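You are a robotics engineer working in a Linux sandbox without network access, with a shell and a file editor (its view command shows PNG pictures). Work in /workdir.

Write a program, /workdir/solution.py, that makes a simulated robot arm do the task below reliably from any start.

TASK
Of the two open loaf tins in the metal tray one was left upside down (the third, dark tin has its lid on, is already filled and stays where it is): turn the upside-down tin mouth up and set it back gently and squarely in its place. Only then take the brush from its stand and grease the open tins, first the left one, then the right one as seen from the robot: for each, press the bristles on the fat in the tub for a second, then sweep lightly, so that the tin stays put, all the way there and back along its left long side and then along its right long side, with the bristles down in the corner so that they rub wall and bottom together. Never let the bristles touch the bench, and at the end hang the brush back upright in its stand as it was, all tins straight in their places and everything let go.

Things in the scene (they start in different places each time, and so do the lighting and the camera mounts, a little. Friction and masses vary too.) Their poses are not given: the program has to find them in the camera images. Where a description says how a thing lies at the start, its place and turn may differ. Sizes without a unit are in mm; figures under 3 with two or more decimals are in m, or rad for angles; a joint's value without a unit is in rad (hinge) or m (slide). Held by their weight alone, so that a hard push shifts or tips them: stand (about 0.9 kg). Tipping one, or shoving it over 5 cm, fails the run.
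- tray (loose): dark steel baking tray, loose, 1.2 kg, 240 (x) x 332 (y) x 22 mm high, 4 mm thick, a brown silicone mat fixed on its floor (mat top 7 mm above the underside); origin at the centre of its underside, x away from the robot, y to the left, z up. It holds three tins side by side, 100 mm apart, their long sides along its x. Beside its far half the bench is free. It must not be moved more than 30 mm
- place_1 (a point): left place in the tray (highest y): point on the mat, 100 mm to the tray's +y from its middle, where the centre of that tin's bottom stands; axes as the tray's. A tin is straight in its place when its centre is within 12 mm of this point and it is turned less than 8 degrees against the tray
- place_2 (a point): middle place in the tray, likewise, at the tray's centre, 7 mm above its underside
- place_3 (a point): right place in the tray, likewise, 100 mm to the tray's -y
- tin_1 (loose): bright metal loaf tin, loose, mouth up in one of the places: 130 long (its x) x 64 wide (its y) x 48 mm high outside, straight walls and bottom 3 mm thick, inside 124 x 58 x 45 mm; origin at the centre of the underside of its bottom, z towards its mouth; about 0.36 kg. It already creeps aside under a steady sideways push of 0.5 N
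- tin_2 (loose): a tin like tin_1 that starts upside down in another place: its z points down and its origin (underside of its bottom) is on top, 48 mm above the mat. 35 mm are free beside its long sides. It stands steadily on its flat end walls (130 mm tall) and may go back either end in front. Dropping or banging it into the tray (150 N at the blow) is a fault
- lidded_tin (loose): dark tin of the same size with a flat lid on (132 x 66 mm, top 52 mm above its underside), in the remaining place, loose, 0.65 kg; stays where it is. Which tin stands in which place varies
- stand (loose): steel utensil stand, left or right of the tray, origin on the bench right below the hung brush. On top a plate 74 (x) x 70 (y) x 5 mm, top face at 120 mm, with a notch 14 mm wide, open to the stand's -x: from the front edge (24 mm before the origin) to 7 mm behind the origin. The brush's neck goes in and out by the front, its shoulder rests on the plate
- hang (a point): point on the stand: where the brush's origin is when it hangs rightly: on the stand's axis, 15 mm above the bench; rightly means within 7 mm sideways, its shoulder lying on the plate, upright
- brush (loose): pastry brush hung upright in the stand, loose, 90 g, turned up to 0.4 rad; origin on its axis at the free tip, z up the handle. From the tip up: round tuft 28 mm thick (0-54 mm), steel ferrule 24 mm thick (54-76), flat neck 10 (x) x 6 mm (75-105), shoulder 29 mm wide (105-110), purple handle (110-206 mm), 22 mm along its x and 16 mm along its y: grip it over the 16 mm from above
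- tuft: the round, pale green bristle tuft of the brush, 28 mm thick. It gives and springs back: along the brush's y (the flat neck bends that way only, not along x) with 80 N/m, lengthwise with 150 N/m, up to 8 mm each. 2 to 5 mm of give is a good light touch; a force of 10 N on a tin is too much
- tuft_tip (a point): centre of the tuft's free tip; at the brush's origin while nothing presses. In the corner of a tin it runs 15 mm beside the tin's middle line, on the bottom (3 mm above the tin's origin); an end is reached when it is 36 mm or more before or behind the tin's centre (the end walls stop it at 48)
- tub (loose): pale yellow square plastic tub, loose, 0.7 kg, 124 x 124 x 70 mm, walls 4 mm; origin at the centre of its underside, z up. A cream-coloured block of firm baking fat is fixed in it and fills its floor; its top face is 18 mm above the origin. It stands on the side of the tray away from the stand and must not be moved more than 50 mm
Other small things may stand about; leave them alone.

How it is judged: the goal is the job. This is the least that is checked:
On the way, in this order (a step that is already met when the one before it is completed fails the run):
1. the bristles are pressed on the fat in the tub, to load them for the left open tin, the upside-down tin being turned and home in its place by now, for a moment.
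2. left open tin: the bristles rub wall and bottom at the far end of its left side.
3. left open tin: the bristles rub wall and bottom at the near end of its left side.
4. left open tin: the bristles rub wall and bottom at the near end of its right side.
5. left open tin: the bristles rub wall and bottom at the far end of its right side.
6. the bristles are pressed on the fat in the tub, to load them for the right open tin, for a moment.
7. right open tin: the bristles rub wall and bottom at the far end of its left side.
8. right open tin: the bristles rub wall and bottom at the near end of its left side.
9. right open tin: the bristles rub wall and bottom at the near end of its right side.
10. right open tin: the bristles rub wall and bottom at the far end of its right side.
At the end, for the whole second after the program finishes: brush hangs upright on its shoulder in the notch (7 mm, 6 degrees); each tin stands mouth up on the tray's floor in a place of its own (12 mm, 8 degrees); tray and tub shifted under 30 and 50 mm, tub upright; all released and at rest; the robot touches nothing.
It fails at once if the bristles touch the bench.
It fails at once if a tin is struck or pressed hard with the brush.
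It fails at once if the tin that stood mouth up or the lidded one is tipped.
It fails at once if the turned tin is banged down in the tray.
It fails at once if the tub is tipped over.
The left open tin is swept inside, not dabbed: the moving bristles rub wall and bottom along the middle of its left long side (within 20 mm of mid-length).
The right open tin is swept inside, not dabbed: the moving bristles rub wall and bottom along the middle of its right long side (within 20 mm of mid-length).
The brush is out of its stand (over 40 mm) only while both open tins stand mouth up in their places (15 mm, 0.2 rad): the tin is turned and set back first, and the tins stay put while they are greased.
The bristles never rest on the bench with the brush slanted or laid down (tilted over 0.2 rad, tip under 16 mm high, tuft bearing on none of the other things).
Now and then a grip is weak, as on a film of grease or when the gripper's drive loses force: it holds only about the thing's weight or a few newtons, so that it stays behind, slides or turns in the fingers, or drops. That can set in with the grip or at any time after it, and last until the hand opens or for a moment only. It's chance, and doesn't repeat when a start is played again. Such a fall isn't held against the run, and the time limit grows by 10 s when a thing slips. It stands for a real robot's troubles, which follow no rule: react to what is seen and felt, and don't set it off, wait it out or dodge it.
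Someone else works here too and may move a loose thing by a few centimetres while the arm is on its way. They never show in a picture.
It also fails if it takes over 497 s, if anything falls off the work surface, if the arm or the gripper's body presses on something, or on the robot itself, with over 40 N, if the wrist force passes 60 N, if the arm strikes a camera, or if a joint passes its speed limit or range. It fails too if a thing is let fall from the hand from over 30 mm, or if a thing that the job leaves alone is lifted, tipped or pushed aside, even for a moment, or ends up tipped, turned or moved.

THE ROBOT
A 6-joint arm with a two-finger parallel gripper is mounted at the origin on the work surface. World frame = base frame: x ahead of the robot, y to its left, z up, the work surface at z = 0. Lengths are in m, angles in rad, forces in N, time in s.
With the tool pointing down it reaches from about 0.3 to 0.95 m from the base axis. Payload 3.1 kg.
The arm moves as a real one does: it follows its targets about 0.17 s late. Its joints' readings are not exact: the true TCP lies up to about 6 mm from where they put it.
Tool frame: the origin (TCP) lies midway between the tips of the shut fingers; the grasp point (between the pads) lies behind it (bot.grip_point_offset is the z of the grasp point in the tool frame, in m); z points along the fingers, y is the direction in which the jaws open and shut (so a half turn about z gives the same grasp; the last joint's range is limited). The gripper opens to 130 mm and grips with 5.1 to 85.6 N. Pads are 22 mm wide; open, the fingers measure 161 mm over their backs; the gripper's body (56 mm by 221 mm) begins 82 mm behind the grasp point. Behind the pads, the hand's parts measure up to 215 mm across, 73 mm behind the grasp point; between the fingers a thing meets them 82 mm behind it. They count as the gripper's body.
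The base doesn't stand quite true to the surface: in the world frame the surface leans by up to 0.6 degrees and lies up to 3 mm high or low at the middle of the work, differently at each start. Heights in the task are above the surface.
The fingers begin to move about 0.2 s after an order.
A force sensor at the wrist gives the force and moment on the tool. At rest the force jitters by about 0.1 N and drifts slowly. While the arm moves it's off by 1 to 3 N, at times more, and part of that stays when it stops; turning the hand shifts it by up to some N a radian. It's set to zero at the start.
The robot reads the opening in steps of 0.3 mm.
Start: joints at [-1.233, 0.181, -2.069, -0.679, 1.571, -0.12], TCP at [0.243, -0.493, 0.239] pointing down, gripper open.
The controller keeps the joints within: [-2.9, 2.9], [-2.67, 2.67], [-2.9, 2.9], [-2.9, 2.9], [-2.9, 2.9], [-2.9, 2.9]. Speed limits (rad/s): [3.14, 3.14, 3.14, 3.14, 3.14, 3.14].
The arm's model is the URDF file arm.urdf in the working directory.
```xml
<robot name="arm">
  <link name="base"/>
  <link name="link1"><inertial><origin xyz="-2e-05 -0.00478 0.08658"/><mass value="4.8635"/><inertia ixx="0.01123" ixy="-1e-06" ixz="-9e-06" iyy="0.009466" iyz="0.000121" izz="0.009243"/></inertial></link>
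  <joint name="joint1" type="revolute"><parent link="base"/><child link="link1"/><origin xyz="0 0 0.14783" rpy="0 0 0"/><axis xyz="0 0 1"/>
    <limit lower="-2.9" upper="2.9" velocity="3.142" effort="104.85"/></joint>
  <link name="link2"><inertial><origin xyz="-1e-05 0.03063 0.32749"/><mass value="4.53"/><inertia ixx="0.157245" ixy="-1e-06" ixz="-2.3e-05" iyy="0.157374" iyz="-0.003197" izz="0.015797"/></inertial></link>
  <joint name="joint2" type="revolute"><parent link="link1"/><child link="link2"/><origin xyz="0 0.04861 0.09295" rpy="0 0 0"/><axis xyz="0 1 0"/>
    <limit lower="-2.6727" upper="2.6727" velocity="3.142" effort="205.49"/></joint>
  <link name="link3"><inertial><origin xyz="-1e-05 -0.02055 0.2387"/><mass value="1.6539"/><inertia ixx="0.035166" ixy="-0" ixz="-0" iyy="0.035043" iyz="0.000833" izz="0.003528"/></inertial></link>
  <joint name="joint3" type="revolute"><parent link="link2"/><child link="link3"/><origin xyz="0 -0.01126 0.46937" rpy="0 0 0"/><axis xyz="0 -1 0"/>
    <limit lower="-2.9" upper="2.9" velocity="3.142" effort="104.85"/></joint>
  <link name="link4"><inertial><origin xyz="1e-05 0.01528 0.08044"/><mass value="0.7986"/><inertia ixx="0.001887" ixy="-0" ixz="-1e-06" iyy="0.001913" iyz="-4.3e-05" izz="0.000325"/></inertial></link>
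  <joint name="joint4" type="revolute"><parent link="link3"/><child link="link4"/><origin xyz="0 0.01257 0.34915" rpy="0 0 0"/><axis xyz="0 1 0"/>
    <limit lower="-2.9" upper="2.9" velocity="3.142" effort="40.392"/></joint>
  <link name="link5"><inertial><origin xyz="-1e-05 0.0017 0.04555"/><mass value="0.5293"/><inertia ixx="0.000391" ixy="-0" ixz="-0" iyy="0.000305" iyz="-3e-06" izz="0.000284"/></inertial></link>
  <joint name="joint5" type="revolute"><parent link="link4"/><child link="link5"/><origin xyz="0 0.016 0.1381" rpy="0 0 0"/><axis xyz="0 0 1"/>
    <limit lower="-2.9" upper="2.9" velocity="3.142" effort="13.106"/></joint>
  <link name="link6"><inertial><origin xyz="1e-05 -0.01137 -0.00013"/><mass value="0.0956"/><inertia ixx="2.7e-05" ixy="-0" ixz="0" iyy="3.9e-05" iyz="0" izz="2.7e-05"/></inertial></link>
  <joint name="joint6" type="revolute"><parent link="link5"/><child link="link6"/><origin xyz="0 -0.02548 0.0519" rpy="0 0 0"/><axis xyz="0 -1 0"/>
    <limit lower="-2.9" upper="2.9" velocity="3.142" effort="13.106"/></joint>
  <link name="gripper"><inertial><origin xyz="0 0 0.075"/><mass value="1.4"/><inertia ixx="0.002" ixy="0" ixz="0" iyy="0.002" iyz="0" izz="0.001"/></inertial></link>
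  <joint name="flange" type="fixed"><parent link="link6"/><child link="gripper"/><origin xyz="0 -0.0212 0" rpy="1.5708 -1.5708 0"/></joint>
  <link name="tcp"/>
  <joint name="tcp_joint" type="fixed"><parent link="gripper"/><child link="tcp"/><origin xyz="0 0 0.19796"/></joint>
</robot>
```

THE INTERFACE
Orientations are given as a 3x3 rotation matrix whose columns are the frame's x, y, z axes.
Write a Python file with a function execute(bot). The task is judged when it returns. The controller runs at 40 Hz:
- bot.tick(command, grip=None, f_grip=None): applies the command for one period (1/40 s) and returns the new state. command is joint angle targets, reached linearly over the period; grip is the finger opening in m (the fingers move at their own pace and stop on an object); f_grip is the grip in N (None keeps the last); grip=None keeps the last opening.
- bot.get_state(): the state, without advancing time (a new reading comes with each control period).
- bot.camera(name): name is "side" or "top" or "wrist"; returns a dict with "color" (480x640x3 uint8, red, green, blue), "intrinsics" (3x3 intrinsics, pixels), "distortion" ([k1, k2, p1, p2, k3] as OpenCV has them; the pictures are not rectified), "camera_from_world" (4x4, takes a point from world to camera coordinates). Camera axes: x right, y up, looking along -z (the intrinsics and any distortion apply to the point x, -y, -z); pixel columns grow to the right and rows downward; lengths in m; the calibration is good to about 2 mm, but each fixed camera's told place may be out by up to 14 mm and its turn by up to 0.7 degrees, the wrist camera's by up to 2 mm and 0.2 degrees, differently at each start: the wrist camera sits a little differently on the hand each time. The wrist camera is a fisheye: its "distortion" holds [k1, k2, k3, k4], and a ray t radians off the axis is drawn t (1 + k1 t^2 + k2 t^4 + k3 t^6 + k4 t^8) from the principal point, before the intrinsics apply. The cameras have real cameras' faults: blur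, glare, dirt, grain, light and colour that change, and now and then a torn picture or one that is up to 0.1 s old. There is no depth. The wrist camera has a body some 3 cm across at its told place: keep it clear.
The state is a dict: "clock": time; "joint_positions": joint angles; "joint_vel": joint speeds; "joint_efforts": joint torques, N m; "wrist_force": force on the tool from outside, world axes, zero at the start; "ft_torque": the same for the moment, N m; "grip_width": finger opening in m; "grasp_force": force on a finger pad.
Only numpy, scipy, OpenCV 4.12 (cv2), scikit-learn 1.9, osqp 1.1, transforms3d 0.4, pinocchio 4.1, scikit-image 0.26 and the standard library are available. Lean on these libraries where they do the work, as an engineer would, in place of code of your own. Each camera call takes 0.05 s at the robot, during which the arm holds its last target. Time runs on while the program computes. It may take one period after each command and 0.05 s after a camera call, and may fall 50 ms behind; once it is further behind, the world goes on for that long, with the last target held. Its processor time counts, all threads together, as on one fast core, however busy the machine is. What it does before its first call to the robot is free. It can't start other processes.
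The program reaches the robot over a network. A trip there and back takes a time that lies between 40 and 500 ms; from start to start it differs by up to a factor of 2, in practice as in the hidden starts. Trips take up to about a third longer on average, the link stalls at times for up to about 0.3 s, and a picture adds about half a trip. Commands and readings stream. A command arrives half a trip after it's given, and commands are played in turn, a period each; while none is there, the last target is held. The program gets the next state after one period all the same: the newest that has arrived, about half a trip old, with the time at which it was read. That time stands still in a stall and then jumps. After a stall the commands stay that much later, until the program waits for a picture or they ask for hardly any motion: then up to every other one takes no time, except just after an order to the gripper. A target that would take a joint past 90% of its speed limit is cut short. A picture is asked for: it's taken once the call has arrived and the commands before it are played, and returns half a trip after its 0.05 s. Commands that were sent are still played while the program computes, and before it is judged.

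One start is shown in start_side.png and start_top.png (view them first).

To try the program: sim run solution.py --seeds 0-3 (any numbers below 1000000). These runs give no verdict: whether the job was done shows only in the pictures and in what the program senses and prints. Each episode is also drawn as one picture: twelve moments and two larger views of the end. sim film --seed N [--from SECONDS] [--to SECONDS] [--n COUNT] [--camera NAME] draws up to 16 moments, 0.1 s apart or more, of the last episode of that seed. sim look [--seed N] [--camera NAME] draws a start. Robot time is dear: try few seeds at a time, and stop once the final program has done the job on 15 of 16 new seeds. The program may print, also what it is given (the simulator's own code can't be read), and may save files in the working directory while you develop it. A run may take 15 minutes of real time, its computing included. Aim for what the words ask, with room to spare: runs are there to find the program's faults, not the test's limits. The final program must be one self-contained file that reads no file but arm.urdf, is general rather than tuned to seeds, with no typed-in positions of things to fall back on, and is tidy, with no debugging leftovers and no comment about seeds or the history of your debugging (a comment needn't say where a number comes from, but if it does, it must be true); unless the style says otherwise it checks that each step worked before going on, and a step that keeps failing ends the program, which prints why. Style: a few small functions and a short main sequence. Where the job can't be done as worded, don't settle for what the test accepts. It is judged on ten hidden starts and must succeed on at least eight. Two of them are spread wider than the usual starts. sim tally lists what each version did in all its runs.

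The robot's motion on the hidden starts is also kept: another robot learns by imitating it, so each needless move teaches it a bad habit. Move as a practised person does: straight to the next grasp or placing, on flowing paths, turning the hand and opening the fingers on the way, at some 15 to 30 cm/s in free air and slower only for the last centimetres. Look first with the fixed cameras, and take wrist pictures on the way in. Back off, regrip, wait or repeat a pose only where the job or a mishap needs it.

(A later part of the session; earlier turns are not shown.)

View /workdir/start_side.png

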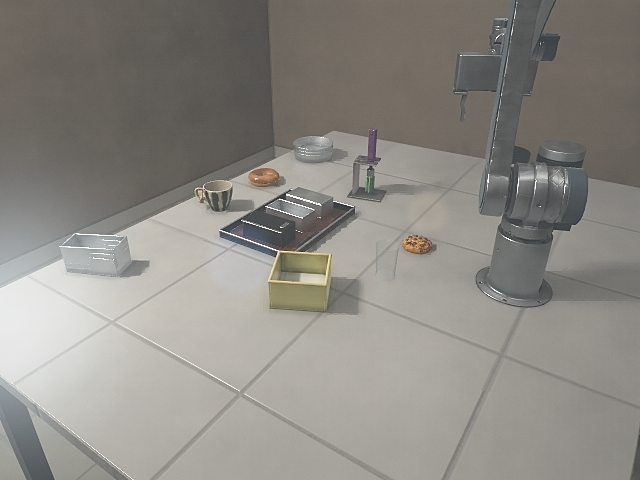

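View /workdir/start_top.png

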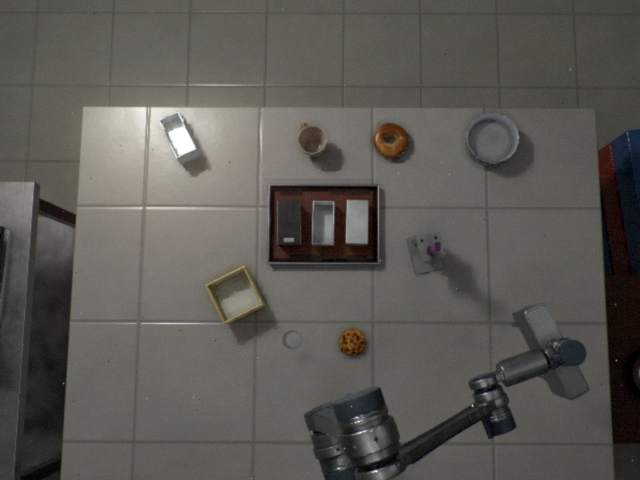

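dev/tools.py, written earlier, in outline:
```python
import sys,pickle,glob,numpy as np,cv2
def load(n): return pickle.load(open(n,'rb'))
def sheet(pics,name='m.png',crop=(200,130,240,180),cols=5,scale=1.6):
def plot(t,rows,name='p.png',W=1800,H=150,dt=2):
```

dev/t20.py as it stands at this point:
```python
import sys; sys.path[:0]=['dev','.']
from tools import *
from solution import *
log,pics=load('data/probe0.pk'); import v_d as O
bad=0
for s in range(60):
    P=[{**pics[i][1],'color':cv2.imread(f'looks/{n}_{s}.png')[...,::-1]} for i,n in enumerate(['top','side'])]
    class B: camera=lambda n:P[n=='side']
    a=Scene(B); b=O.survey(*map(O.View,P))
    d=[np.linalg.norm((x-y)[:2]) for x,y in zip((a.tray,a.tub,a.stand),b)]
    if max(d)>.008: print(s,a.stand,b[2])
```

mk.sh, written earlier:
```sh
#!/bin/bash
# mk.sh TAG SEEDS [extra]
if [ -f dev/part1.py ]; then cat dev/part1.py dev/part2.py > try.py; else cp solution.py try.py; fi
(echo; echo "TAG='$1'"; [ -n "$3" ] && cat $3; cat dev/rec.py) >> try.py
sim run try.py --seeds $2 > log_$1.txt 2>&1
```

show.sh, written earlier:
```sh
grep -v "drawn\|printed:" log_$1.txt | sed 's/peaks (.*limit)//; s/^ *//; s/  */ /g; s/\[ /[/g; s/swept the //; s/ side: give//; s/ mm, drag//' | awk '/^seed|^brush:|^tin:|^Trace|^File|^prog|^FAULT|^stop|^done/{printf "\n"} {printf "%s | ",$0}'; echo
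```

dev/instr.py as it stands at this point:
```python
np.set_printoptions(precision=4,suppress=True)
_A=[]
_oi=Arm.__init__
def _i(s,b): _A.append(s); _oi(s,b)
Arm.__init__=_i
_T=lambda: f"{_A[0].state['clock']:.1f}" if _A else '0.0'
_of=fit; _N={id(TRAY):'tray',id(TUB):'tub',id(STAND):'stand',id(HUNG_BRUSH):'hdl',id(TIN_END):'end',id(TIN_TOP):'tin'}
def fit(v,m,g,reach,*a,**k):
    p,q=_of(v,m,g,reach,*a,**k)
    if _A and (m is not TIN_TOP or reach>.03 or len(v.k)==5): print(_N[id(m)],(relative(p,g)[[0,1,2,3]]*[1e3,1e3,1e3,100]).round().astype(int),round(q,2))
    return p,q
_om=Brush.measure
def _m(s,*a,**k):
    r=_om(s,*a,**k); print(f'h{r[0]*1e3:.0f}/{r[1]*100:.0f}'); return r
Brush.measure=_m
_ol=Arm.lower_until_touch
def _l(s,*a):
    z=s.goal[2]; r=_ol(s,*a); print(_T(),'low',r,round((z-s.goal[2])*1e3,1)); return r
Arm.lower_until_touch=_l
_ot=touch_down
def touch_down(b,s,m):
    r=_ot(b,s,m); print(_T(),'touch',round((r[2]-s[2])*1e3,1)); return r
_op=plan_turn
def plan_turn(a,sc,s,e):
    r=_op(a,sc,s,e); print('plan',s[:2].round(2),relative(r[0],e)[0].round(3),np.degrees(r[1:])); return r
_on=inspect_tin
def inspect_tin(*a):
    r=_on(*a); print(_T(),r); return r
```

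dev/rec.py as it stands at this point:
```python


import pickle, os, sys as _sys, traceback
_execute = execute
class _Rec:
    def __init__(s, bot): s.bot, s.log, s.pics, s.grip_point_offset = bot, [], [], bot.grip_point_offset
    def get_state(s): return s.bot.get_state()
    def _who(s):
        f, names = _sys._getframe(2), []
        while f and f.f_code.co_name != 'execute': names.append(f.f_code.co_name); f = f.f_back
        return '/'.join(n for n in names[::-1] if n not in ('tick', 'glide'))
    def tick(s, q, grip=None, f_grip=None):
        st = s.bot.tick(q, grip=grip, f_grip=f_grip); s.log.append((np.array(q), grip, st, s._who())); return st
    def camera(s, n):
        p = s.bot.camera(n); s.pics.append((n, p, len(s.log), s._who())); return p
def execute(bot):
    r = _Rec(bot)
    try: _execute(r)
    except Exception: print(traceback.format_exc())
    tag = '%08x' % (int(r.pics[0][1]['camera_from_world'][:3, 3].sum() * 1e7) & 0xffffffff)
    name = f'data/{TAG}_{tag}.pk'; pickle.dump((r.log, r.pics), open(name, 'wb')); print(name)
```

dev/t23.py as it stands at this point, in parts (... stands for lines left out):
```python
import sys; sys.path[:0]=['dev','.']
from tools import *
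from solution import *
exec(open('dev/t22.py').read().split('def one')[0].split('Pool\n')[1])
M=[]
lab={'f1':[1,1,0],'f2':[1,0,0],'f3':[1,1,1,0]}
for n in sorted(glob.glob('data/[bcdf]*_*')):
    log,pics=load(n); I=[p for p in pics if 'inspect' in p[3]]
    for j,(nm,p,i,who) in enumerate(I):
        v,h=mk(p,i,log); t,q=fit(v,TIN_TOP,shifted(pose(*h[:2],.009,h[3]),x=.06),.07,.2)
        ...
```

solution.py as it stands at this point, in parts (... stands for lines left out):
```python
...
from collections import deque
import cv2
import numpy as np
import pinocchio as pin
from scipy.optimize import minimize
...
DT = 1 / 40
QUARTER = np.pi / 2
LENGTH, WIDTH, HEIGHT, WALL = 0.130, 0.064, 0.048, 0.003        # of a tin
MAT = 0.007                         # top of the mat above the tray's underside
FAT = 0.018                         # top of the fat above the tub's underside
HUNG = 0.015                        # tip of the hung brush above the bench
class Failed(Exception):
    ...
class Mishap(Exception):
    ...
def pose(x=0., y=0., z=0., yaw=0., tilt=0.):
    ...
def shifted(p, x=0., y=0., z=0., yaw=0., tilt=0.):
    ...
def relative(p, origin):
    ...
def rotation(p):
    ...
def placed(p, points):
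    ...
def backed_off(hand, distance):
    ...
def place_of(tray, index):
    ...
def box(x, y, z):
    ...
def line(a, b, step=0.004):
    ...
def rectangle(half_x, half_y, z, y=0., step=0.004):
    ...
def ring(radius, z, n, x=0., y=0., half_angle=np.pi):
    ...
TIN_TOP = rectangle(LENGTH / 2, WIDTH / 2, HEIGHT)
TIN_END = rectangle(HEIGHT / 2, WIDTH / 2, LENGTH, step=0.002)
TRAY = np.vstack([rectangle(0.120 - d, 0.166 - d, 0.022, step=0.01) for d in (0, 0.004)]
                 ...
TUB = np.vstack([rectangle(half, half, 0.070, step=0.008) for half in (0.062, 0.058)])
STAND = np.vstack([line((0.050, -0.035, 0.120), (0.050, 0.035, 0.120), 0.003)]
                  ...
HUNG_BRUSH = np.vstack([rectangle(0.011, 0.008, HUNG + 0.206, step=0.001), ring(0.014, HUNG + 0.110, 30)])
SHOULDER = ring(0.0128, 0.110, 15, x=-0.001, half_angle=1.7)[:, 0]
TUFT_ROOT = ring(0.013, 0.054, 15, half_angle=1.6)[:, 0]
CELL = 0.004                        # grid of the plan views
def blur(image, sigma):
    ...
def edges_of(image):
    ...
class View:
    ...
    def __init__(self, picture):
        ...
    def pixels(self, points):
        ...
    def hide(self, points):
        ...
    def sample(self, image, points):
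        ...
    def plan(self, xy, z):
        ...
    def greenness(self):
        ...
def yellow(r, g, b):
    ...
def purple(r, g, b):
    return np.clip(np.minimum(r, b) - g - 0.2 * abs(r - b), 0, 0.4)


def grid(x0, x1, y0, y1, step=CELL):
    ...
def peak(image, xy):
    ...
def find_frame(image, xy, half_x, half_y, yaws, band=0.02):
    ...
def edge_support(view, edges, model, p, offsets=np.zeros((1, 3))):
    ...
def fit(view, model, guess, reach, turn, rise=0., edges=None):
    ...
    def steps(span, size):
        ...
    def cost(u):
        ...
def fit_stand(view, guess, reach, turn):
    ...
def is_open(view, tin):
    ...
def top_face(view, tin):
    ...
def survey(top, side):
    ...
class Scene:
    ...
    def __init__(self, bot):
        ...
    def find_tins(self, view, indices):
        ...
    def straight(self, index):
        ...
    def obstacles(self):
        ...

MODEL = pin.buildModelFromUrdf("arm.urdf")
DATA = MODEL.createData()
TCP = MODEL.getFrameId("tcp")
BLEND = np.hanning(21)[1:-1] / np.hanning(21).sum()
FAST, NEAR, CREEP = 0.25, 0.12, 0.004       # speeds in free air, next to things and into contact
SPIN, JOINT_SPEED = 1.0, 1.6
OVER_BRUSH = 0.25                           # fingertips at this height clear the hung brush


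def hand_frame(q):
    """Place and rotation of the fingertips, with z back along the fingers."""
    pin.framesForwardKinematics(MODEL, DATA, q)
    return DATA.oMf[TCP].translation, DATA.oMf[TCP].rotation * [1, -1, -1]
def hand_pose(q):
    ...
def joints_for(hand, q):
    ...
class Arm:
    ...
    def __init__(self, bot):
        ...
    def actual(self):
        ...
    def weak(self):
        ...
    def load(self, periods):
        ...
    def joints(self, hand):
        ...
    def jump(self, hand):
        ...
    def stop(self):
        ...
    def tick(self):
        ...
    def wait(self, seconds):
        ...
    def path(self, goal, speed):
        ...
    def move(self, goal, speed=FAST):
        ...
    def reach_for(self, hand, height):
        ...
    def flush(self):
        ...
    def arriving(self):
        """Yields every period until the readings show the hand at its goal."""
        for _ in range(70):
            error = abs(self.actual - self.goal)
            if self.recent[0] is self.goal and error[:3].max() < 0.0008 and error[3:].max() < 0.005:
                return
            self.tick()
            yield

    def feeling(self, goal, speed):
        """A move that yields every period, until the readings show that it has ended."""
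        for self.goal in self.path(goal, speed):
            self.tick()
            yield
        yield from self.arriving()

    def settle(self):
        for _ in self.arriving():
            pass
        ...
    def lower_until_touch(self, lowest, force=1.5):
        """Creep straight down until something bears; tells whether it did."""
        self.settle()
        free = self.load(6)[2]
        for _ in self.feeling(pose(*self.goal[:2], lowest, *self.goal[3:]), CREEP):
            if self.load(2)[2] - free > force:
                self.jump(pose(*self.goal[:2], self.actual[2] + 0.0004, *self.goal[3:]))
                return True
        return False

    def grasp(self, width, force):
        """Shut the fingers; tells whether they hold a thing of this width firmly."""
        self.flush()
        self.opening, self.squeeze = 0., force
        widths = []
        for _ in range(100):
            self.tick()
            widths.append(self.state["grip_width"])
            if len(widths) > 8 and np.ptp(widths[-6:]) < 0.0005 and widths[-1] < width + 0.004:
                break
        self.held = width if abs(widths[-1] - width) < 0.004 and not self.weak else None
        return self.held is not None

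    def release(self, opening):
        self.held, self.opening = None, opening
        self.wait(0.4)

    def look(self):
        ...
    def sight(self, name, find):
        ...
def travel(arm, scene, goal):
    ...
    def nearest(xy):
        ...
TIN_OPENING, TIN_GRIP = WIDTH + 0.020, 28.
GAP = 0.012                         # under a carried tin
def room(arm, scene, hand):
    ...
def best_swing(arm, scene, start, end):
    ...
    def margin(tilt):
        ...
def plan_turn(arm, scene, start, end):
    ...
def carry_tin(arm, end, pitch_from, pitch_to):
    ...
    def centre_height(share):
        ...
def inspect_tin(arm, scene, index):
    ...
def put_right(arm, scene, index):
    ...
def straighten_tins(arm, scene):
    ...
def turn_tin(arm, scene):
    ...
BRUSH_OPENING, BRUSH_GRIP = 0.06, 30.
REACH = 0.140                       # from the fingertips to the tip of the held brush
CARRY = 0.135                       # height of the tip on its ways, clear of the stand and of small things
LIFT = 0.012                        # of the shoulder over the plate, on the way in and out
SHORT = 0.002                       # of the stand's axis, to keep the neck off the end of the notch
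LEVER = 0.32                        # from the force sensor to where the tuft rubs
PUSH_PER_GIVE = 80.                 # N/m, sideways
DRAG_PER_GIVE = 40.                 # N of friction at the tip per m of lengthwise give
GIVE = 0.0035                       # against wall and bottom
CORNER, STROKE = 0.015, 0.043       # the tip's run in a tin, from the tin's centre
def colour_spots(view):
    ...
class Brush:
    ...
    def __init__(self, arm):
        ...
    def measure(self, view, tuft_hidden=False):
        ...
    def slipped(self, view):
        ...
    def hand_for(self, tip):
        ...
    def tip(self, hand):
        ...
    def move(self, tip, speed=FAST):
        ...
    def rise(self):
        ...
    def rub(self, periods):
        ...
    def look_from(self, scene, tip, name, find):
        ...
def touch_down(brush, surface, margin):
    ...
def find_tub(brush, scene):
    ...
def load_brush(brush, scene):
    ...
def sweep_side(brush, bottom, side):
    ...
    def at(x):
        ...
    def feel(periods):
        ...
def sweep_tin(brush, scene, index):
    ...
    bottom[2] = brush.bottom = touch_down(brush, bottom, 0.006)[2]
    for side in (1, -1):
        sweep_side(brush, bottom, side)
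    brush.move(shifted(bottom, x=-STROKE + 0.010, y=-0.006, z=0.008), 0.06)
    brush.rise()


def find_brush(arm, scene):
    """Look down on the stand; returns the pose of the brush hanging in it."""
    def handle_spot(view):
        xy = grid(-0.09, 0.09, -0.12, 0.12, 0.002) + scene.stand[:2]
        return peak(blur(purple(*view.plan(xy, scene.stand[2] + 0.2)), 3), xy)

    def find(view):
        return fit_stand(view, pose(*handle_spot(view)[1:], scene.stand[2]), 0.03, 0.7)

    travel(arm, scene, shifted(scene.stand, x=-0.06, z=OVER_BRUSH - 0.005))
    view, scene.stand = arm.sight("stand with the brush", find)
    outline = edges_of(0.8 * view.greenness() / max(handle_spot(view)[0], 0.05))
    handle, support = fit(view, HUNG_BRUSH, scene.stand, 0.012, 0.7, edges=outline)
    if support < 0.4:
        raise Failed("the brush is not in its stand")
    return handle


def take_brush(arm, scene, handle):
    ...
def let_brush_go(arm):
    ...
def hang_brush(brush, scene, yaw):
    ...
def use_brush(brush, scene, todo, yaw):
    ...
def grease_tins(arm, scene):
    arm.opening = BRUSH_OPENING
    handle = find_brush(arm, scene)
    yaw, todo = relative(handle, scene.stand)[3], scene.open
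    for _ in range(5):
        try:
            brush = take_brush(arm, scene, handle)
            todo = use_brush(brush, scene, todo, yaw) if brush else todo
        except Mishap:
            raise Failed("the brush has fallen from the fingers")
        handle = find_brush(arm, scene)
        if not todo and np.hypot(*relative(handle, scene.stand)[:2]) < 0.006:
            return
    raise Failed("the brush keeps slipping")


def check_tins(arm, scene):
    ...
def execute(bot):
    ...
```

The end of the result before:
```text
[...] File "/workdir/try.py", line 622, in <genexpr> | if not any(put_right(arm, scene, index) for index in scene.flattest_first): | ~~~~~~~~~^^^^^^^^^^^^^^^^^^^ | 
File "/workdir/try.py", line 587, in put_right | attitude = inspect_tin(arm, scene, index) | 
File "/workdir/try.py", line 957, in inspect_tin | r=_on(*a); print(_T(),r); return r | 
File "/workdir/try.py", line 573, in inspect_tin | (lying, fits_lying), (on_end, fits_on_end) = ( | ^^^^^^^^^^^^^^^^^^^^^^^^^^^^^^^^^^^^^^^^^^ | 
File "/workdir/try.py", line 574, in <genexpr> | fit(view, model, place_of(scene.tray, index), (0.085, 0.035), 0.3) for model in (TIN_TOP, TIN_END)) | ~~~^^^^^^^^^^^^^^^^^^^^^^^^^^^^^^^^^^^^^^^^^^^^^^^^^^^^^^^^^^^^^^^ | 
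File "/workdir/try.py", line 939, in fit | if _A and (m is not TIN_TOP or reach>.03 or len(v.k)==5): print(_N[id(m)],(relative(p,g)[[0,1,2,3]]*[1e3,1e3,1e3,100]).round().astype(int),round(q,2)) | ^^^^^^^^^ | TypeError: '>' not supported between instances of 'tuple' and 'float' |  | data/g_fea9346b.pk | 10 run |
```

```bash
cd /workdir; rm data/g_*; sed -i 's/or reach>.03/or np.max(reach)>.03/' dev/instr.py; sed -i 's/traceback.format_exc()/traceback.format_exc()[-400:]/' dev/rec.py; ./mk.sh g 26-31 dev/instr.py; bash show.sh g
```

```text

seed 26: ran (33.13 s, 1.54 s of it while the program computed) | : {'wrist_N': 8.04, 'joint_speed': 0.58} | tray [21 -9 0 1] 0.62 | tin [3 1 0 -1] 0.79 | end [-25 11 0 0] 0.52 | 4.6 down | plan [0.65 0.13] -0.025 [-25. -35.] | 14.1 low True 7.4 | 23.9 low True 8.6 | tray [-1 0 0 0] 0.62 | tin [-1 0 0 0] 0.77 | end [-23 8 0 1] 0.51 | 26.1 up | stand [44 7 0 2] 0.35 | stand [28 40 0 4] 0.35 | stand [32 37 0 6] 0.35 | 
stopped: cannot make out the stand with the brush | data/g_fea8c84d.pk | 
seed 27: ran (115.58 s, 2.39 s of it while the program computed) | : {'wrist_N': 12.85, 'joint_speed': 0.56} | tray [-8 6 3 -1] 0.73 | tin [3 1 0 -2] 0.82 | end [29 -12 0 -1] 0.52 | 4.2 down | plan [0.63 -0.16] 0.0 [-25. -35.] | 15.1 low True 7.7 | 24.6 low True 4.2 | tray [0 0 1 0] 0.73 | tin [1 -3 0 0] 0.8 | end [-48 -11 0 -1] 0.54 | 26.8 up | stand [2 0 0 10] 0.67 | hdl [-2 0 0 -39] 0.72 | h0/0 | tub [-3 -4 0 3] 0.55 | h-1/-1 | 48.4 touch -3.1 | tin [2 0 0 -2] 0.69 | h-2/-2 | 57.5 touch 1.7 | left 3.4 0.21 N | right 3.8 0.23 N | tub [1 0 0 0] 0.54 | h-1/-1 | 78.9 touch -1.6 | tin [1 0 0 -1] 0.67 | h-1/-1 | 87.9 touch -0.5 | left 3.7 0.20 N | right 3.8 0.18 N | stand [1 -1 0 0] 0.67 | h-1/-1 | 110.2 low True 3.5 | stand [0 2 0 10] 0.68 | hdl [-1 -1 0 -35] 0.69 | tray [5 -7 0 0] 0.78 | tin [6 3 0 -3] 0.75 | tin [3 -1 0 1] 0.77 | 
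done: both tins are greased and in their places, and the brush hangs in its stand | data/g_fea4a3e4.pk | 
seed 28: ran (120.07 s, 2.32 s of it while the program computed) | : {'wrist_N': 16.95, 'joint_speed': 0.65} | tray [11 -16 6 -1] 0.7 | tin [0 1 0 1] 0.84 | end [21 14 0 0] 0.42 | 4.8 down | plan [0.53 0.11] 0.0 [-25. -35.] | 16.6 low True 12.0 | 28.1 low True 12.0 | tray [1 0 0 -1] 0.69 | tin [3 0 0 1] 0.83 | end [-20 13 0 2] 0.44 | 30.3 up | stand [0 1 0 -10] 0.59 | hdl [0 0 0 31] 0.71 | h0/0 | tub [-7 0 0 -2] 0.59 | h0/0 | 51.1 touch 1.2 | tin [1 0 0 0] 0.75 | h0/0 | 60.5 touch 0.1 | left 3.5 0.21 N | right 3.4 0.19 N | tub [0 0 0 -1] 0.57 | h0/0 | 83.1 touch -0.7 | tin [1 -1 0 0] 0.73 | h0/0 | 92.4 touch -0.5 | left 3.8 0.22 N | right 4.0 0.21 N | stand [0 0 0 2] 0.62 | h0/0 | 114.7 low True 3.4 | stand [2 1 0 -9] 0.6 | hdl [-2 -1 0 30] 0.71 | tray [-13 16 0 2] 0.77 | tin [2 0 0 0] 0.81 | tin [1 -2 0 2] 0.81 | 
done: both tins are greased and in their places, and the brush hangs in its stand | data/g_fea64957.pk | 
seed 29: ran (117.35 s, 3.16 s of it while the program computed) | : {'wrist_N': 14.57, 'joint_speed': 0.59} | tray [9 -2 2 -2] 0.75 | tin [-5 0 0 0] 0.86 | end [-28 8 0 -1] 0.58 | 4.7 down | plan [0.61 0.03] 0.0 [-25. -35.] | 
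tin: the fingers got no hold on it; looking again | tray [0 -1 1 0] 0.75 | tin [-5 0 0 0] 0.86 | end [-24 8 0 -1] 0.58 | 11.3 down | plan [0.61 0.03] 0.0 [-25. -35.] | 22.2 low True 8.2 | 33.0 low True 8.9 | tray [0 1 0 0] 0.77 | tin [-1 0 0 1] 0.84 | end [55 8 0 0] 0.59 | 35.2 up | stand [2 0 0 -10] 0.59 | hdl [-1 0 0 -11] 0.7 | h0/0 | tub [-5 0 0 3] 0.6 | h-4/-1 | 53.5 touch 6.3 | tin [0 0 0 0] 0.78 | h1/0 | 62.8 touch 0.0 | left 4.1 0.20 N | right 3.5 0.19 N | tub [0 0 0 0] 0.61 | h0/0 | 82.4 touch 0.0 | tin [-1 2 0 1] 0.79 | h0/0 | 90.5 touch 2.3 | left 4.1 0.19 N | right 3.1 0.20 N | stand [-1 0 0 1] 0.63 | h0/0 | 111.8 low True 3.3 | stand [2 -4 0 -8] 0.62 | hdl [-2 3 0 -11] 0.71 | tray [-9 2 0 2] 0.76 | tin [0 1 0 -1] 0.83 | tin [3 5 0 -3] 0.84 | 
done: both tins are greased and in their places, and the brush hangs in its stand | data/g_fead95d6.pk | 
seed 30: ran (109.09 s, 2.5 s of it while the program computed) | : {'wrist_N': 9.55, 'joint_speed': 0.58} | tray [18 1 0 0] 0.79 | tin [-2 0 0 1] 0.87 | end [17 9 0 0] 0.51 | 4.6 down | plan [0.65 0.09] -0.025 [-25. -35.] | 14.5 low True 6.4 | 23.3 low True 3.8 | tray [0 0 0 0] 0.79 | tin [0 0 0 0] 0.84 | end [26 -10 0 0] 0.51 | 25.5 up | stand [3 -3 0 -19] 0.61 | hdl [0 2 0 -21] 0.71 | h4/0 | tub [-3 18 0 -2] 0.6 | h4/0 | 47.4 touch -3.5 | tin [1 0 0 0] 0.78 | h0/-1 | 55.8 touch 1.2 | left 3.7 0.21 N | right 3.5 0.22 N | tub [-2 0 0 -1] 0.57 | h0/-1 | 73.2 touch 0.7 | tin [1 0 0 0] 0.78 | h3/-1 | 82.3 touch 0.5 | left 3.6 0.21 N | right 3.4 0.21 N | stand [0 1 0 -3] 0.67 | h4/0 | 104.3 low True 5.3 | stand [2 0 0 -21] 0.69 | hdl [-2 -1 0 -24] 0.71 | tray [-18 -1 0 0] 0.77 | tin [2 -1 0 -2] 0.84 | tin [0 -1 0 0] 0.84 | 
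done: both tins are greased and in their places, and the brush hangs in its stand | data/g_feabf41d.pk | 
seed 31: ran (118.95 s, 4.23 s of it while the program computed) | : {'wrist_N': 11.65, 'joint_speed': 0.62} | tray [-15 -9 4 0] 0.69 | tin [3 0 0 4] 0.82 | end [-15 10 0 3] 0.47 | 4.2 down | plan [0.58 -0.05] 0.0 [-25. -35.] | 15.8 low True 11.3 | 
tin: the fingers got no hold on it; looking again | tray [-2 0 1 1] 0.66 | tin [74 -3 0 -1] 0.62 | end [34 6 0 2] 0.42 | 22.3 up | 31.6 low True 8.4 | tray [1 0 -1 0] 0.72 | tin [8 -3 0 -1] 0.81 | end [-16 7 0 0] 0.47 | 33.5 up | stand [2 -2 0 2] 0.61 | hdl [-1 0 0 30] 0.66 | h0/0 | tub [-2 -7 0 0] 0.54 | h-2/-1 | 54.7 touch -2.8 | tin [1 0 0 -1] 0.72 | h0/0 | 63.1 touch 0.9 | left 3.3 0.20 N | right 3.8 0.21 N | tub [2 -1 0 0] 0.55 | h-2/-1 | 80.4 touch 0.9 | tin [0 0 0 0] 0.71 | h-1/-1 | 88.7 touch -0.4 | left 3.8 0.20 N | right 3.8 0.21 N | stand [0 0 0 0] 0.55 | h0/0 | 109.8 low True 3.4 | stand [4 0 0 2] 0.52 | hdl [-3 0 0 24] 0.7 | tray [16 9 0 -1] 0.77 | tin [10 -2 0 0] 0.76 | tin [0 0 0 -2] 0.79 | tray [-15 -9 0 0] 0.68 | tin [6 -3 0 0] 0.79 | end [-14 -13 0 -4] 0.46 | 115.9 up | 
done: both tins are greased and in their places, and the brush hangs in its stand | data/g_fe9f5fa0.pk | 6 run |
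```

```bash
cd /workdir; cat > dev/t25.py <<'E'
import sys; sys.path[:0]=['dev','.']
from tools import *
from solution import *
a=load('data/g_fea8c84d.pk')[1]; log,b=load('data/g_fe9f5fa0.pk')
sheet([a[-1],a[-3],b[2],b[3]],cols=4,scale=1.9)
t,P,F=series(log,hand_pose); k=(t>5)&(t<21); gf=np.array([l[2]['grasp_force'] for l in log]); w=np.array([l[2]['grip_width'] for l in log])
plot(t[k],[('z',P[k,2]*1e3,20),('tilt',P[k,4],.5),('F',F[k,:3].T,5),('My',F[k,4],.5),('gf',gf[k],10),('w',w[k],.02)],H=100,dt=1)
cv2.imwrite('m.png',np.vstack([cv2.imread('m.png')[:,:1800],cv2.imread('p.png')]))
log,b=load('data/g_fead95d6.pk'); print([(round(l[2]['grasp_force'],1),round(l[2]['grip_width']*1e3)) for l in log if 7.5<l[2]['clock']<9.5][::3])
E
python3 dev/t25.py
```

View /workdir/m.png

```text
[(0.0, 84), (0.0, 84), (0.0, 84), (0.0, 84), (0.0, 84), (0.0, 84), (0.0, 84), (0.0, 84), (0.0, 84), (0.0, 84), (0.0, 84), (0.0, 84), (0.0, 84), (0.0, 84), (0.0, 84), (0.0, 84), (0.0, 84), (0.0, 81), (0.0, 65), (0.0, 65), (0.0, 65), (28.0, 64), (28.0, 64), (28.0, 64), (28.0, 64), (28.0, 64), (28.0, 64)]
```

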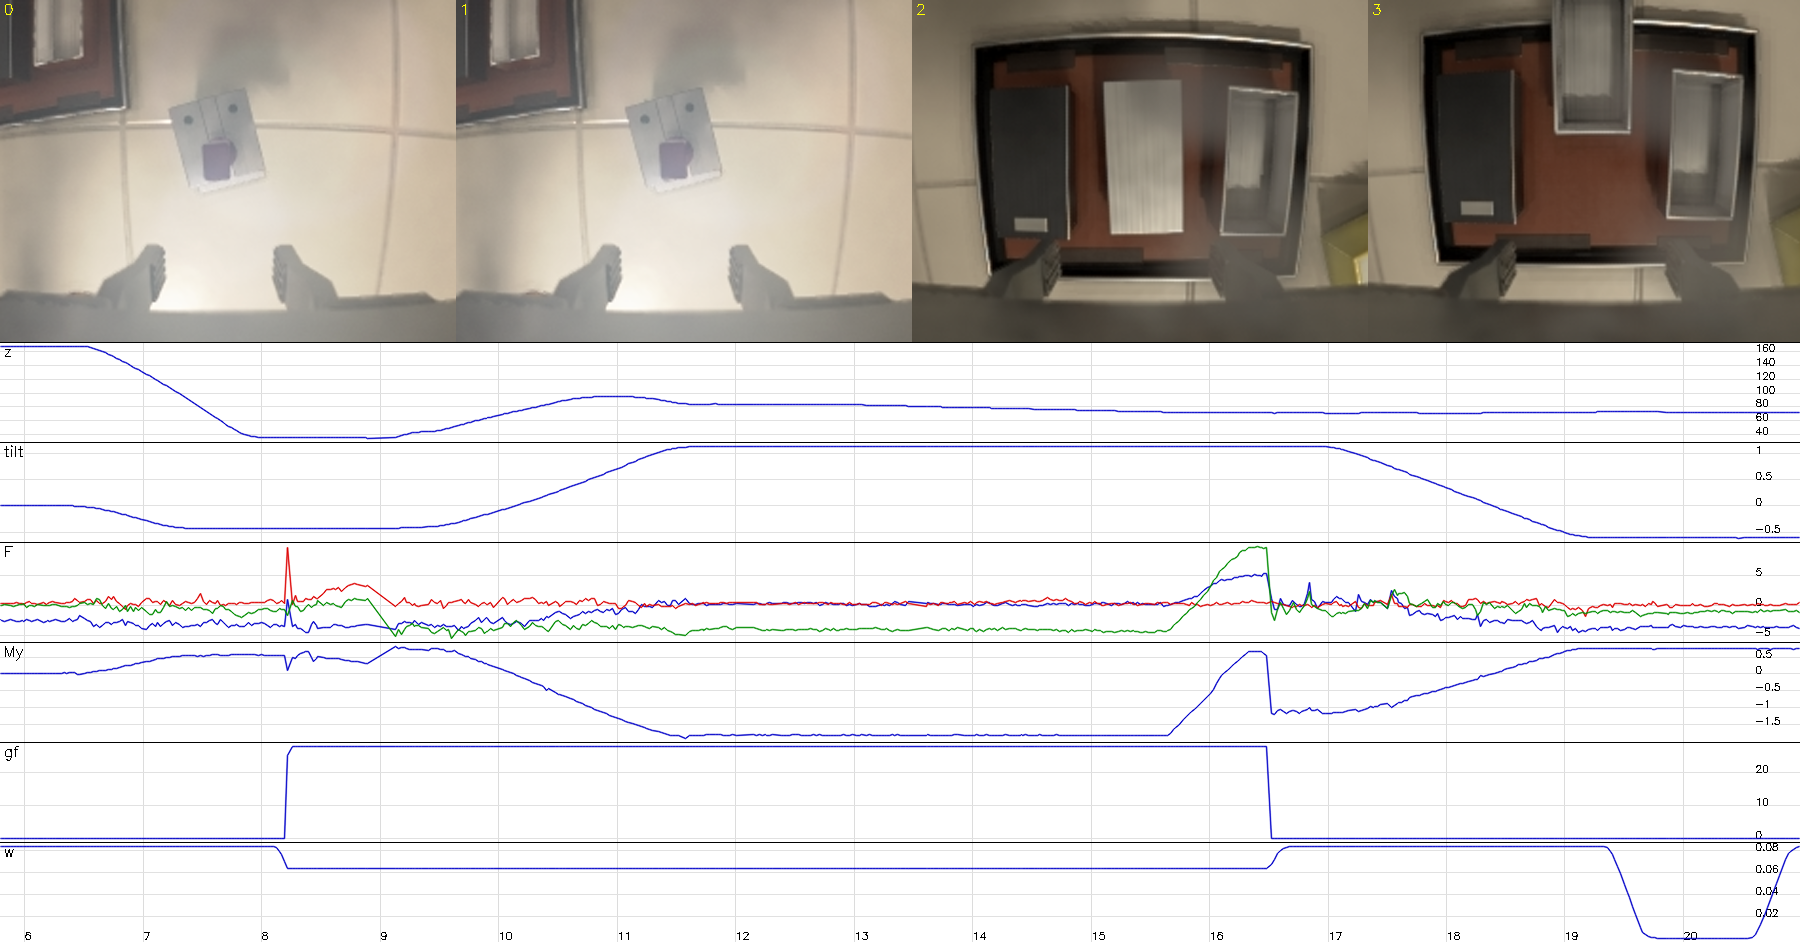

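```bash
cd /workdir; p=$(sim film --seed 31 --from 9 --to 18 --n 16 --camera wrist | awk '{print $2}'); cp $p a.png; p=$(sim film --seed 31 --from 11 --to 18.5 --n 16 --camera side | awk '{print $2}'); cp $p b.png; python3 -c "
import cv2,numpy as np
a=cv2.imread('a.png');b=cv2.imread('b.png');print(a.shape,b.shape)
h,w=b.shape[0]//4,b.shape[1]//4
T=[cv2.resize(b[i*h:(i+1)*h,j*w:(j+1)*w][int(.25*h):int(.55*h),int(.28*w):int(.58*w)],(400,300),interpolation=cv2.INTER_CUBIC) for i in range(4) for j in range(4)]
cv2.imwrite('m.png',np.vstack([np.hstack([T[k] for k in r]) for r in ((0,2,8,10),(11,12,13,14))]))"
```

View /workdir/m.png

```text
(900, 1200, 3) (900, 1200, 3)
```

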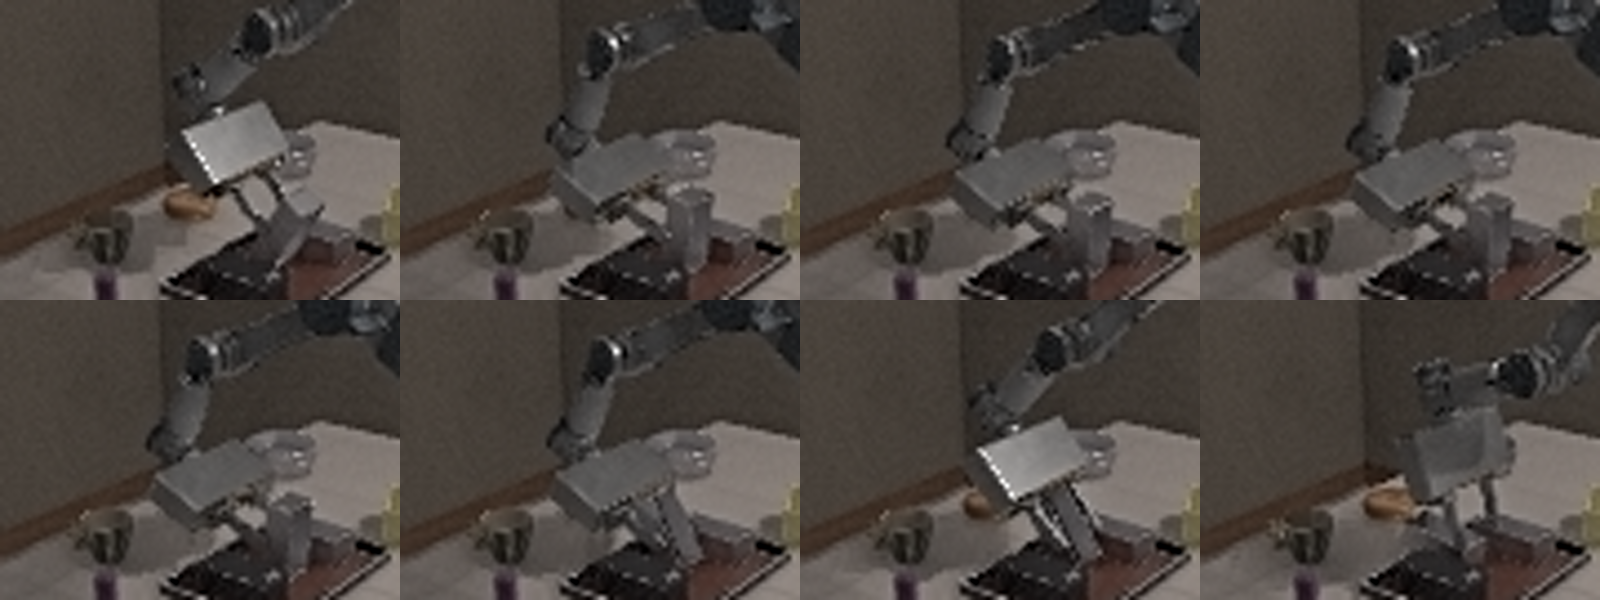

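```bash
cd /workdir; python3 - <<'E'
p=open('solution.py').read()
def rep(a,b):
    global p
    assert p.count(a)==1,a
    p=p.replace(a,b)
rep('''        widths = []
        for _ in range(100):
            self.tick()
            widths.append(self.state["grip_width"])
            if len(widths) > 8 and np.ptp(widths[-6:]) < 0.0005 and widths[-1] < width + 0.004:
                break
        self.held = width if abs(widths[-1] - width) < 0.004 and not self.weak else None
        return self.held is not None

    def release(self, opening):
        self.held, self.opening = None, opening
        self.wait(0.4)
''','''        for _ in range(70):
            self.tick()
            if min(self.pad_forces) > 0.6 * force or self.state["grip_width"] < width - 0.006:
                break
        self.held = width if abs(self.state["grip_width"] - width) < 0.004 and not self.weak else None
        return self.held is not None

    def release(self, opening):
        """Let go. The load of setting down is first let out, or it would kick the thing over."""
        if self.held:
            self.held = None
            self.wait(0.35)
            self.squeeze = LIGHTEST_GRIP
            self.wait(0.3)
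        self.opening = opening
        self.wait(0.4)
''')
rep("OVER_BRUSH = 0.25 ","LIGHTEST_GRIP = 5.1\nOVER_BRUSH = 0.25 ")
rep(" - g - 0.2 * abs(r - b), 0, 0.4)"," - g, 0, 0.4)")
i=p.index("    def handle_spot(view):"); j=p.index("    travel(arm, scene, shifted(scene.stand, x=-0.06, z=OVER")
p=p[:i]+'''    def handle_spot(view):
        view.hide(placed(scene.tray, box([-0.13, 0, 0.13], [-0.176, 0, 0.176], [0, 0.06])))
        xy = grid(-0.09, 0.09, -0.12, 0.12, 0.002) + scene.stand[:2]
        points = np.dstack([xy, np.full(xy.shape[:2], scene.stand[2] + 0.2)])
        return peak(blur(view.sample(-view.greenness() * view.free, points), 3), xy)

    def find(view):
        found = fit_stand(view, pose(*handle_spot(view)[1:], scene.stand[2]), 0.03, 0.7)
        return found if found[1] > 0.45 else max(found, fit_stand(view, scene.stand, 0.07, 0.7), key=lambda f: f[1])

'''+p[j:]
open('solution.py','w').write(p)
E
cat > dev/t26.py <<'E'
import sys; sys.path[:0]=['dev','.']
from tools import *
from solution import *
import solution as S
from multiprocessing import Pool
exec(open('dev/t22.py').read().split('def one')[0].split('Pool\n')[1])
class A: pass
S.travel=lambda *x:0
_f=S.fit; Q=[]
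def ff(*a,**k): r=_f(*a,**k); Q.append(r[1]); return r
S.fit=ff
def one(n):
    log,pics=load(n); R=[]
    nm,p,i,who=[p for p in pics if 'inspect' in p[3]][0]; v,h=mk(p,i,log)
    tray=max((_f(v,TRAY,shifted(pose(*h[:2],.002,h[3]),x=.06,y=y),.04,.1) for y in (-.1,0,.1)),key=lambda a:a[1])[0]
    for nm,p,i,who in pics:
        if 'find_brush' in who and not ('0baa0' in n and i>3300):
            v,h=mk(p,i,log); sc=A(); sc.tray=tray; sc.stand=shifted(pose(*h[:2],.002,h[3]),x=.06); a=A(); a.look=lambda:v; a.sight=lambda *x:Arm.sight(a,*x); Q.clear()
            try: hd=find_brush(a,sc); R.append([len(Q),max(Q[:-1]),Q[-1],*abs(relative(hd,sc.stand))[:2]])
            except Failed as e: print(n,e,Q)
    return R
R=np.array(sum(Pool(4).map(one,sorted(glob.glob('data/[cdfg]*_*'))),[])); print(len(R),R.min(0),R.max(0)); print(R[R[:,1].argsort()[:4]])
E
python3 dev/t26.py; python3 dev/t20.py
```

```text
61 [2.     0.4386 0.5503 0.     0.    ] [3.     0.7151 0.6961 0.0041 0.0033]
[[3.     0.4386 0.6213 0.0017 0.0013]
 [2.     0.456  0.6203 0.0012 0.0011]
 [2.     0.459  0.622  0.0013 0.001 ]
 [2.     0.5113 0.6523 0.0033 0.0003]]
2 [0.492 0.382 0.    0.    0.   ] [0.5   0.394 0.    0.    0.   ]
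22 [0.516 0.43  0.    0.    0.   ] [0.52  0.438 0.    0.    0.   ]
42 [0.456 0.342 0.    0.    0.   ] [0.46 0.35 0.   0.   0.  ]
46 [0.484 0.402 0.    0.    0.   ] [0.488 0.414 0.    0.    0.   ]
53 [ 0.496 -0.474  0.     0.     0.   ] [ 0.2  -0.75  0.    0.    0.  ]
```

```bash
cd /workdir; ./mk.sh h 26,31,32,33,34,35 dev/instr.py || true; bash show.sh h | sed 's/ | end \[[^|]*//g'; cat > dev/t27.py <<'E'
import sys; sys.path[:0]=['dev','.']
from tools import *
from solution import *
for n in sorted(glob.glob('data/h_*')):
    log,pics=load(n); t,P,F=series(log,hand_pose); w=np.array([l[2]['grip_width'] for l in log]); gf=np.array([l[2]['grasp_force'] for l in log]); o=[]
    for i in np.where((gf[:-1]>1)&(gf[1:]<=1))[0]:
        b=np.median(F[i+4:i+14,:3],0); o.append(f'peak {np.linalg.norm(F[i-50:i,:3]-b,axis=1).max():.0f} at release {(F[i-2:i,:3].mean(0)-b).round(1)} gf {gf[i-1]:.0f}')
    print(*o,sep=' | ')
E
python3 dev/t27.py
```

```text

seed 26: ran (105.93 s, 2.4 s of it while the program computed) | : {'wrist_N': 7.42, 'joint_speed': 0.58} | tray [21 -9 0 1] 0.62 | tin [2 1 0 -1] 0.79| 4.6 down | plan [0.65 0.13] -0.025 [-25. -35.] | 14.0 low True 7.3 | 23.2 low True 3.5 | tray [0 0 1 0] 0.62 | tin [-3 0 0 -1] 0.77| 26.1 up | stand [-1 1 0 24] 0.51 | hdl [-1 1 0 -22] 0.58 | h1/0 | tub [-6 9 0 -4] 0.56 | h0/0 | 44.7 touch -0.6 | tin [0 0 0 0] 0.64 | h1/0 | 53.1 touch 0.6 | left 3.6 0.19 N | right 3.6 0.18 N | tub [-3 -1 0 1] 0.54 | h0/0 | 71.7 touch 3.5 | tin [0 0 0 0] 0.59 | h2/-1 | 80.7 touch 0.7 | left 3.6 0.16 N | right 4.3 0.18 N | stand [0 -1 0 -1] 0.56 | h-1/-2 | 100.7 low True 3.2 | stand [0 2 0 24] 0.52 | hdl [-1 -1 0 -25] 0.57 | tray [-23 8 0 0] 0.73 | tin [-1 -1 0 -1] 0.81 | tin [6 1 0 -3] 0.82 | 
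done: both tins are greased and in their places, and the brush hangs in its stand | data/h_fea8c84d.pk | 
seed 31: ran (110.98 s, 2.72 s of it while the program computed) | : {'wrist_N': 13.48, 'joint_speed': 0.62} | tray [-14 -9 3 0] 0.69 | tin [2 0 0 3] 0.81| 4.2 down | plan [0.58 -0.05] 0.0 [-25. -35.] | 15.2 low True 8.9 | 26.0 low True 7.2 | tray [-2 0 2 0] 0.74 | tin [5 -3 0 -1] 0.81| 28.8 up | stand [2 -1 0 1] 0.59 | hdl [-1 -1 0 30] 0.62 | h1/0 | tub [-1 -8 0 0] 0.53 | h-1/-1 | 49.7 touch -2.1 | tin [0 -1 0 0] 0.71 | h-1/-1 | 58.0 touch 1.1 | left 3.4 0.18 N | right 4.1 0.19 N | tub [1 0 0 -1] 0.54 | h-1/-1 | 75.7 touch -0.3 | tin [1 -1 0 0] 0.7 | h-1/-1 | 84.1 touch -0.7 | left 3.7 0.19 N | right 3.6 0.18 N | stand [0 0 0 1] 0.55 | h-1/-1 | 105.3 low True 3.4 | stand [4 0 0 2] 0.52 | hdl [-3 0 0 25] 0.65 | tray [16 9 0 0] 0.77 | tin [4 -3 0 -1] 0.78 | tin [-1 -1 0 -2] 0.78 | 
done: both tins are greased and in their places, and the brush hangs in its stand | data/h_fe9f5fa0.pk | 
seed 32: ran (111.62 s, 2.45 s of it while the program computed) | : {'wrist_N': 13.64, 'joint_speed': 0.62} | tray [6 -29 4 0] 0.81 | tin [1 0 0 0] 0.87| 4.0 down | plan [0.55 -0.15] 0.0 [-25. -35.] | 14.8 low True 8.7 | 25.6 low True 7.5 | tray [0 0 1 0] 0.78 | tin [1 -1 0 -1] 0.87| 28.4 up | stand [1 1 0 6] 0.68 | hdl [-2 0 0 -22] 0.64 | h1/0 | tub [3 -1 0 -7] 0.59 | h1/0 | 47.6 touch 2.3 | tin [0 0 0 0] 0.8 | h1/0 | 56.8 touch -0.3 | left 4.0 0.19 N | right 2.9 0.18 N | tub [0 0 0 -1] 0.59 | h0/0 | 75.4 touch -1.3 | tin [0 0 0 0] 0.79 | h1/0 | 85.0 touch -0.4 | left 3.7 0.20 N | right 4.2 0.21 N | stand [0 0 0 0] 0.73 | h1/0 | 105.9 low True 3.4 | stand [2 2 0 6] 0.73 | hdl [-2 -1 0 -26] 0.67 | tray [-7 28 0 0] 0.76 | tin [3 0 0 1] 0.82 | tin [0 2 0 -1] 0.79 | 
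done: both tins are greased and in their places, and the brush hangs in its stand | data/h_feaeb951.pk | 
seed 33: ran (115.72 s, 2.38 s of it while the program computed) | : {'wrist_N': 11.93, 'joint_speed': 0.56} | tray [7 1 1 0] 0.81 | tin [-2 0 0 -2] 0.87| 4.7 down | plan [0.66 0.07] -0.025 [-25. -35.] | 16.0 low True 11.5 | 27.3 low True 9.6 | tray [1 0 0 0] 0.78 | tin [4 0 0 0] 0.85| 30.1 up | stand [0 2 0 -27] 0.69 | hdl [0 -2 0 20] 0.57 | h1/0 | tub [-1 -8 0 5] 0.52 | h-2/0 | 49.3 touch 2.3 | tin [0 0 0 0] 0.78 | h2/1 | 58.4 touch -0.6 | left 3.6 0.19 N | right 3.8 0.20 N | tub [1 3 0 0] 0.54 | h-2/0 | 78.6 touch 0.1 | tin [0 0 0 0] 0.76 | h2/1 | 87.0 touch 0.8 | left 3.7 0.18 N | right 3.6 0.18 N | stand [0 -1 0 0] 0.68 | h-2/0 | 110.0 low True 3.3 | stand [0 -1 0 -26] 0.71 | hdl [-1 1 0 17] 0.69 | tray [-7 0 0 -1] 0.77 | tin [4 0 0 1] 0.81 | tin [-4 -1 0 0] 0.82 | 
done: both tins are greased and in their places, and the brush hangs in its stand | data/h_fea9fa68.pk | 
seed 34: ran (111.28 s, 2.44 s of it while the program computed) | : {'wrist_N': 12.33, 'joint_speed': 0.65} | tray [3 11 1 0] 0.79 | tin [0 1 0 0] 0.89| 4.2 down | plan [0.48 0.12] 0.05 [-25. -35.] | 15.1 low True 10.0 | 26.9 low True 12.3 | tray [0 -1 -1 0] 0.8 | tin [0 0 0 0] 0.87| 29.7 up | stand [3 0 0 -24] 0.7 | hdl [-1 0 0 -40] 0.67 | h0/0 | tub [-2 -6 0 -7] 0.61 | h0/0 | 48.4 touch -0.1 | tin [0 0 0 0] 0.81 | h0/0 | 57.3 touch 0.6 | left 3.4 0.20 N | right 3.6 0.20 N | tub [0 0 0 0] 0.62 | h0/0 | 75.9 touch 0.3 | tin [0 -1 0 0] 0.82 | h0/0 | 84.5 touch 0.2 | left 3.4 0.18 N | right 3.7 0.19 N | stand [-1 0 0 1] 0.69 | h2/1 | 105.8 low True 3.3 | stand [2 0 0 -22] 0.72 | hdl [-2 0 0 -40] 0.67 | tray [-4 -11 0 0] 0.8 | tin [-1 -1 0 0] 0.84 | tin [-1 2 0 1] 0.85 | 
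done: both tins are greased and in their places, and the brush hangs in its stand | data/h_fea1a692.pk | 
seed 35: ran (113.48 s, 2.35 s of it while the program computed) | : {'wrist_N': 13.91, 'joint_speed': 0.65} | tray [1 -5 0 0] 0.74 | tin [3 1 0 -2] 0.8| 4.4 down | plan [0.53 0.08] 0.025 [-25. -35.] | 14.7 low True 5.9 | 24.9 low True 4.8 | tray [-1 0 1 0] 0.75 | tin [-1 -1 0 0] 0.8| 27.7 up | stand [2 1 0 11] 0.67 | hdl [-2 -1 0 -34] 0.68 | h0/0 | tub [-6 -5 0 -2] 0.49 | h0/0 | 48.1 touch -1.2 | tin [1 0 0 0] 0.73 | h1/0 | 57.8 touch 1.0 | left 3.8 0.22 N | right 3.1 0.18 N | tub [0 1 0 -1] 0.47 | h0/0 | 77.6 touch -0.9 | tin [0 0 0 0] 0.72 | h0/0 | 87.2 touch -0.5 | left 3.9 0.21 N | right 3.1 0.19 N | stand [-1 -1 0 1] 0.68 | h0/0 | 107.7 low True 3.3 | stand [3 0 0 11] 0.68 | hdl [-2 -1 0 -28] 0.67 | tray [-1 5 0 0] 0.78 | tin [-5 -1 0 2] 0.79 | tin [-1 0 0 0] 0.78 | 
done: both tins are greased and in their places, and the brush hangs in its stand | data/h_fea9346b.pk | 6 run | 
peak 13 at release [ 1.7 -0.4  0.7] gf 5 | peak 13 at release [0.9 1.  6.5] gf 5 | peak 9 at release [1.1 0.6 6.6] gf 5
peak 11 at release [ 1.2 -0.1  7.3] gf 5 | peak 12 at release [ 0.6 -0.2  3.3] gf 5 | peak 10 at release [0.2 0.  6.2] gf 5
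peak 7 at release [ 2.9 -0.2  3.3] gf 5 | peak 7 at release [2.4 0.5 1.2] gf 5 | peak 8 at release [ 0.8 -1.   5.8] gf 5
peak 14 at release [ 0.9 -0.4  1. ] gf 5 | peak 14 at release [ 0.4 -0.4  0.1] gf 5 | peak 12 at release [0.9 0.9 6.1] gf 5
peak 10 at release [ 0.5  0.5 -0.4] gf 5 | peak 12 at release [ 0.  -0.6  7. ] gf 5 | peak 10 at release [1.1 1.  7.6] gf 5
peak 11 at release [2.5 1.1 4.7] gf 5 | peak 14 at release [ 0.7  0.4 -0.1] gf 5 | peak 10 at release [ 0.7 -0.6  7.1] gf 5
```

```bash
cd /workdir; sed -i 's/self.actual\[2\] + 0.0004/self.actual[2] + 0.001/' solution.py
(cat dev/instr.py; cat <<'E'
_os=sweep_side
def sweep_side(brush,bottom,side):
    if side>0:
        out=[]
        for s in (-1,1):
            brush.move(shifted(bottom,x=s*.040,z=.004),.06); brush.arm.settle()
            for _ in brush.arm.feeling(brush.hand_for(shifted(bottom,x=s*.056,z=.004)),.003):
                if -s*brush.rub(2)[0]>.2: out.append(round(relative(brush.tip(brush.arm.actual),bottom)[0]*1e3,1)); brush.arm.jump(brush.arm.actual*[1,1,1,1,0]); break
        print('ENDS',out)
    _os(brush,bottom,side)
E
) > dev/x.py; ./mk.sh e 36-37 dev/x.py; grep -E "^seed|ENDS|done|stop|tin:|brush:" log_e.txt; sed -i 's/h_\*/e_*/' dev/t27.py; python3 dev/t27.py
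```

```text
seed 36: ran (132.95 s, 2.52 s of it while the program computed)
    ENDS [np.float64(-49.8), np.float64(46.3)]
    ENDS [np.float64(-48.9), np.float64(47.3)]
    done: both tins are greased and in their places, and the brush hangs in its stand
seed 37: ran (137.81 s, 2.56 s of it while the program computed)
    ENDS [np.float64(-50.1), np.float64(45.6)]
    ENDS [np.float64(-50.5), np.float64(45.3)]
    done: both tins are greased and in their places, and the brush hangs in its stand
seed 36 drawn, picture: /workdir/pics/film_51_36.png
seed 37 drawn, picture: /workdir/pics/film_51_37.png
peak 9 at release [2.3 0.2 5.1] gf 5 | peak 12 at release [0.5 0.  6.7] gf 5 | peak 9 at release [-0.1  0.1 -1. ] gf 5
peak 10 at release [ 0.7 -0.2 -3.8] gf 5 | peak 7 at release [ 0.  0. -4.] gf 5 | peak 10 at release [ 0.1 -0.4  2.1] gf 5
```

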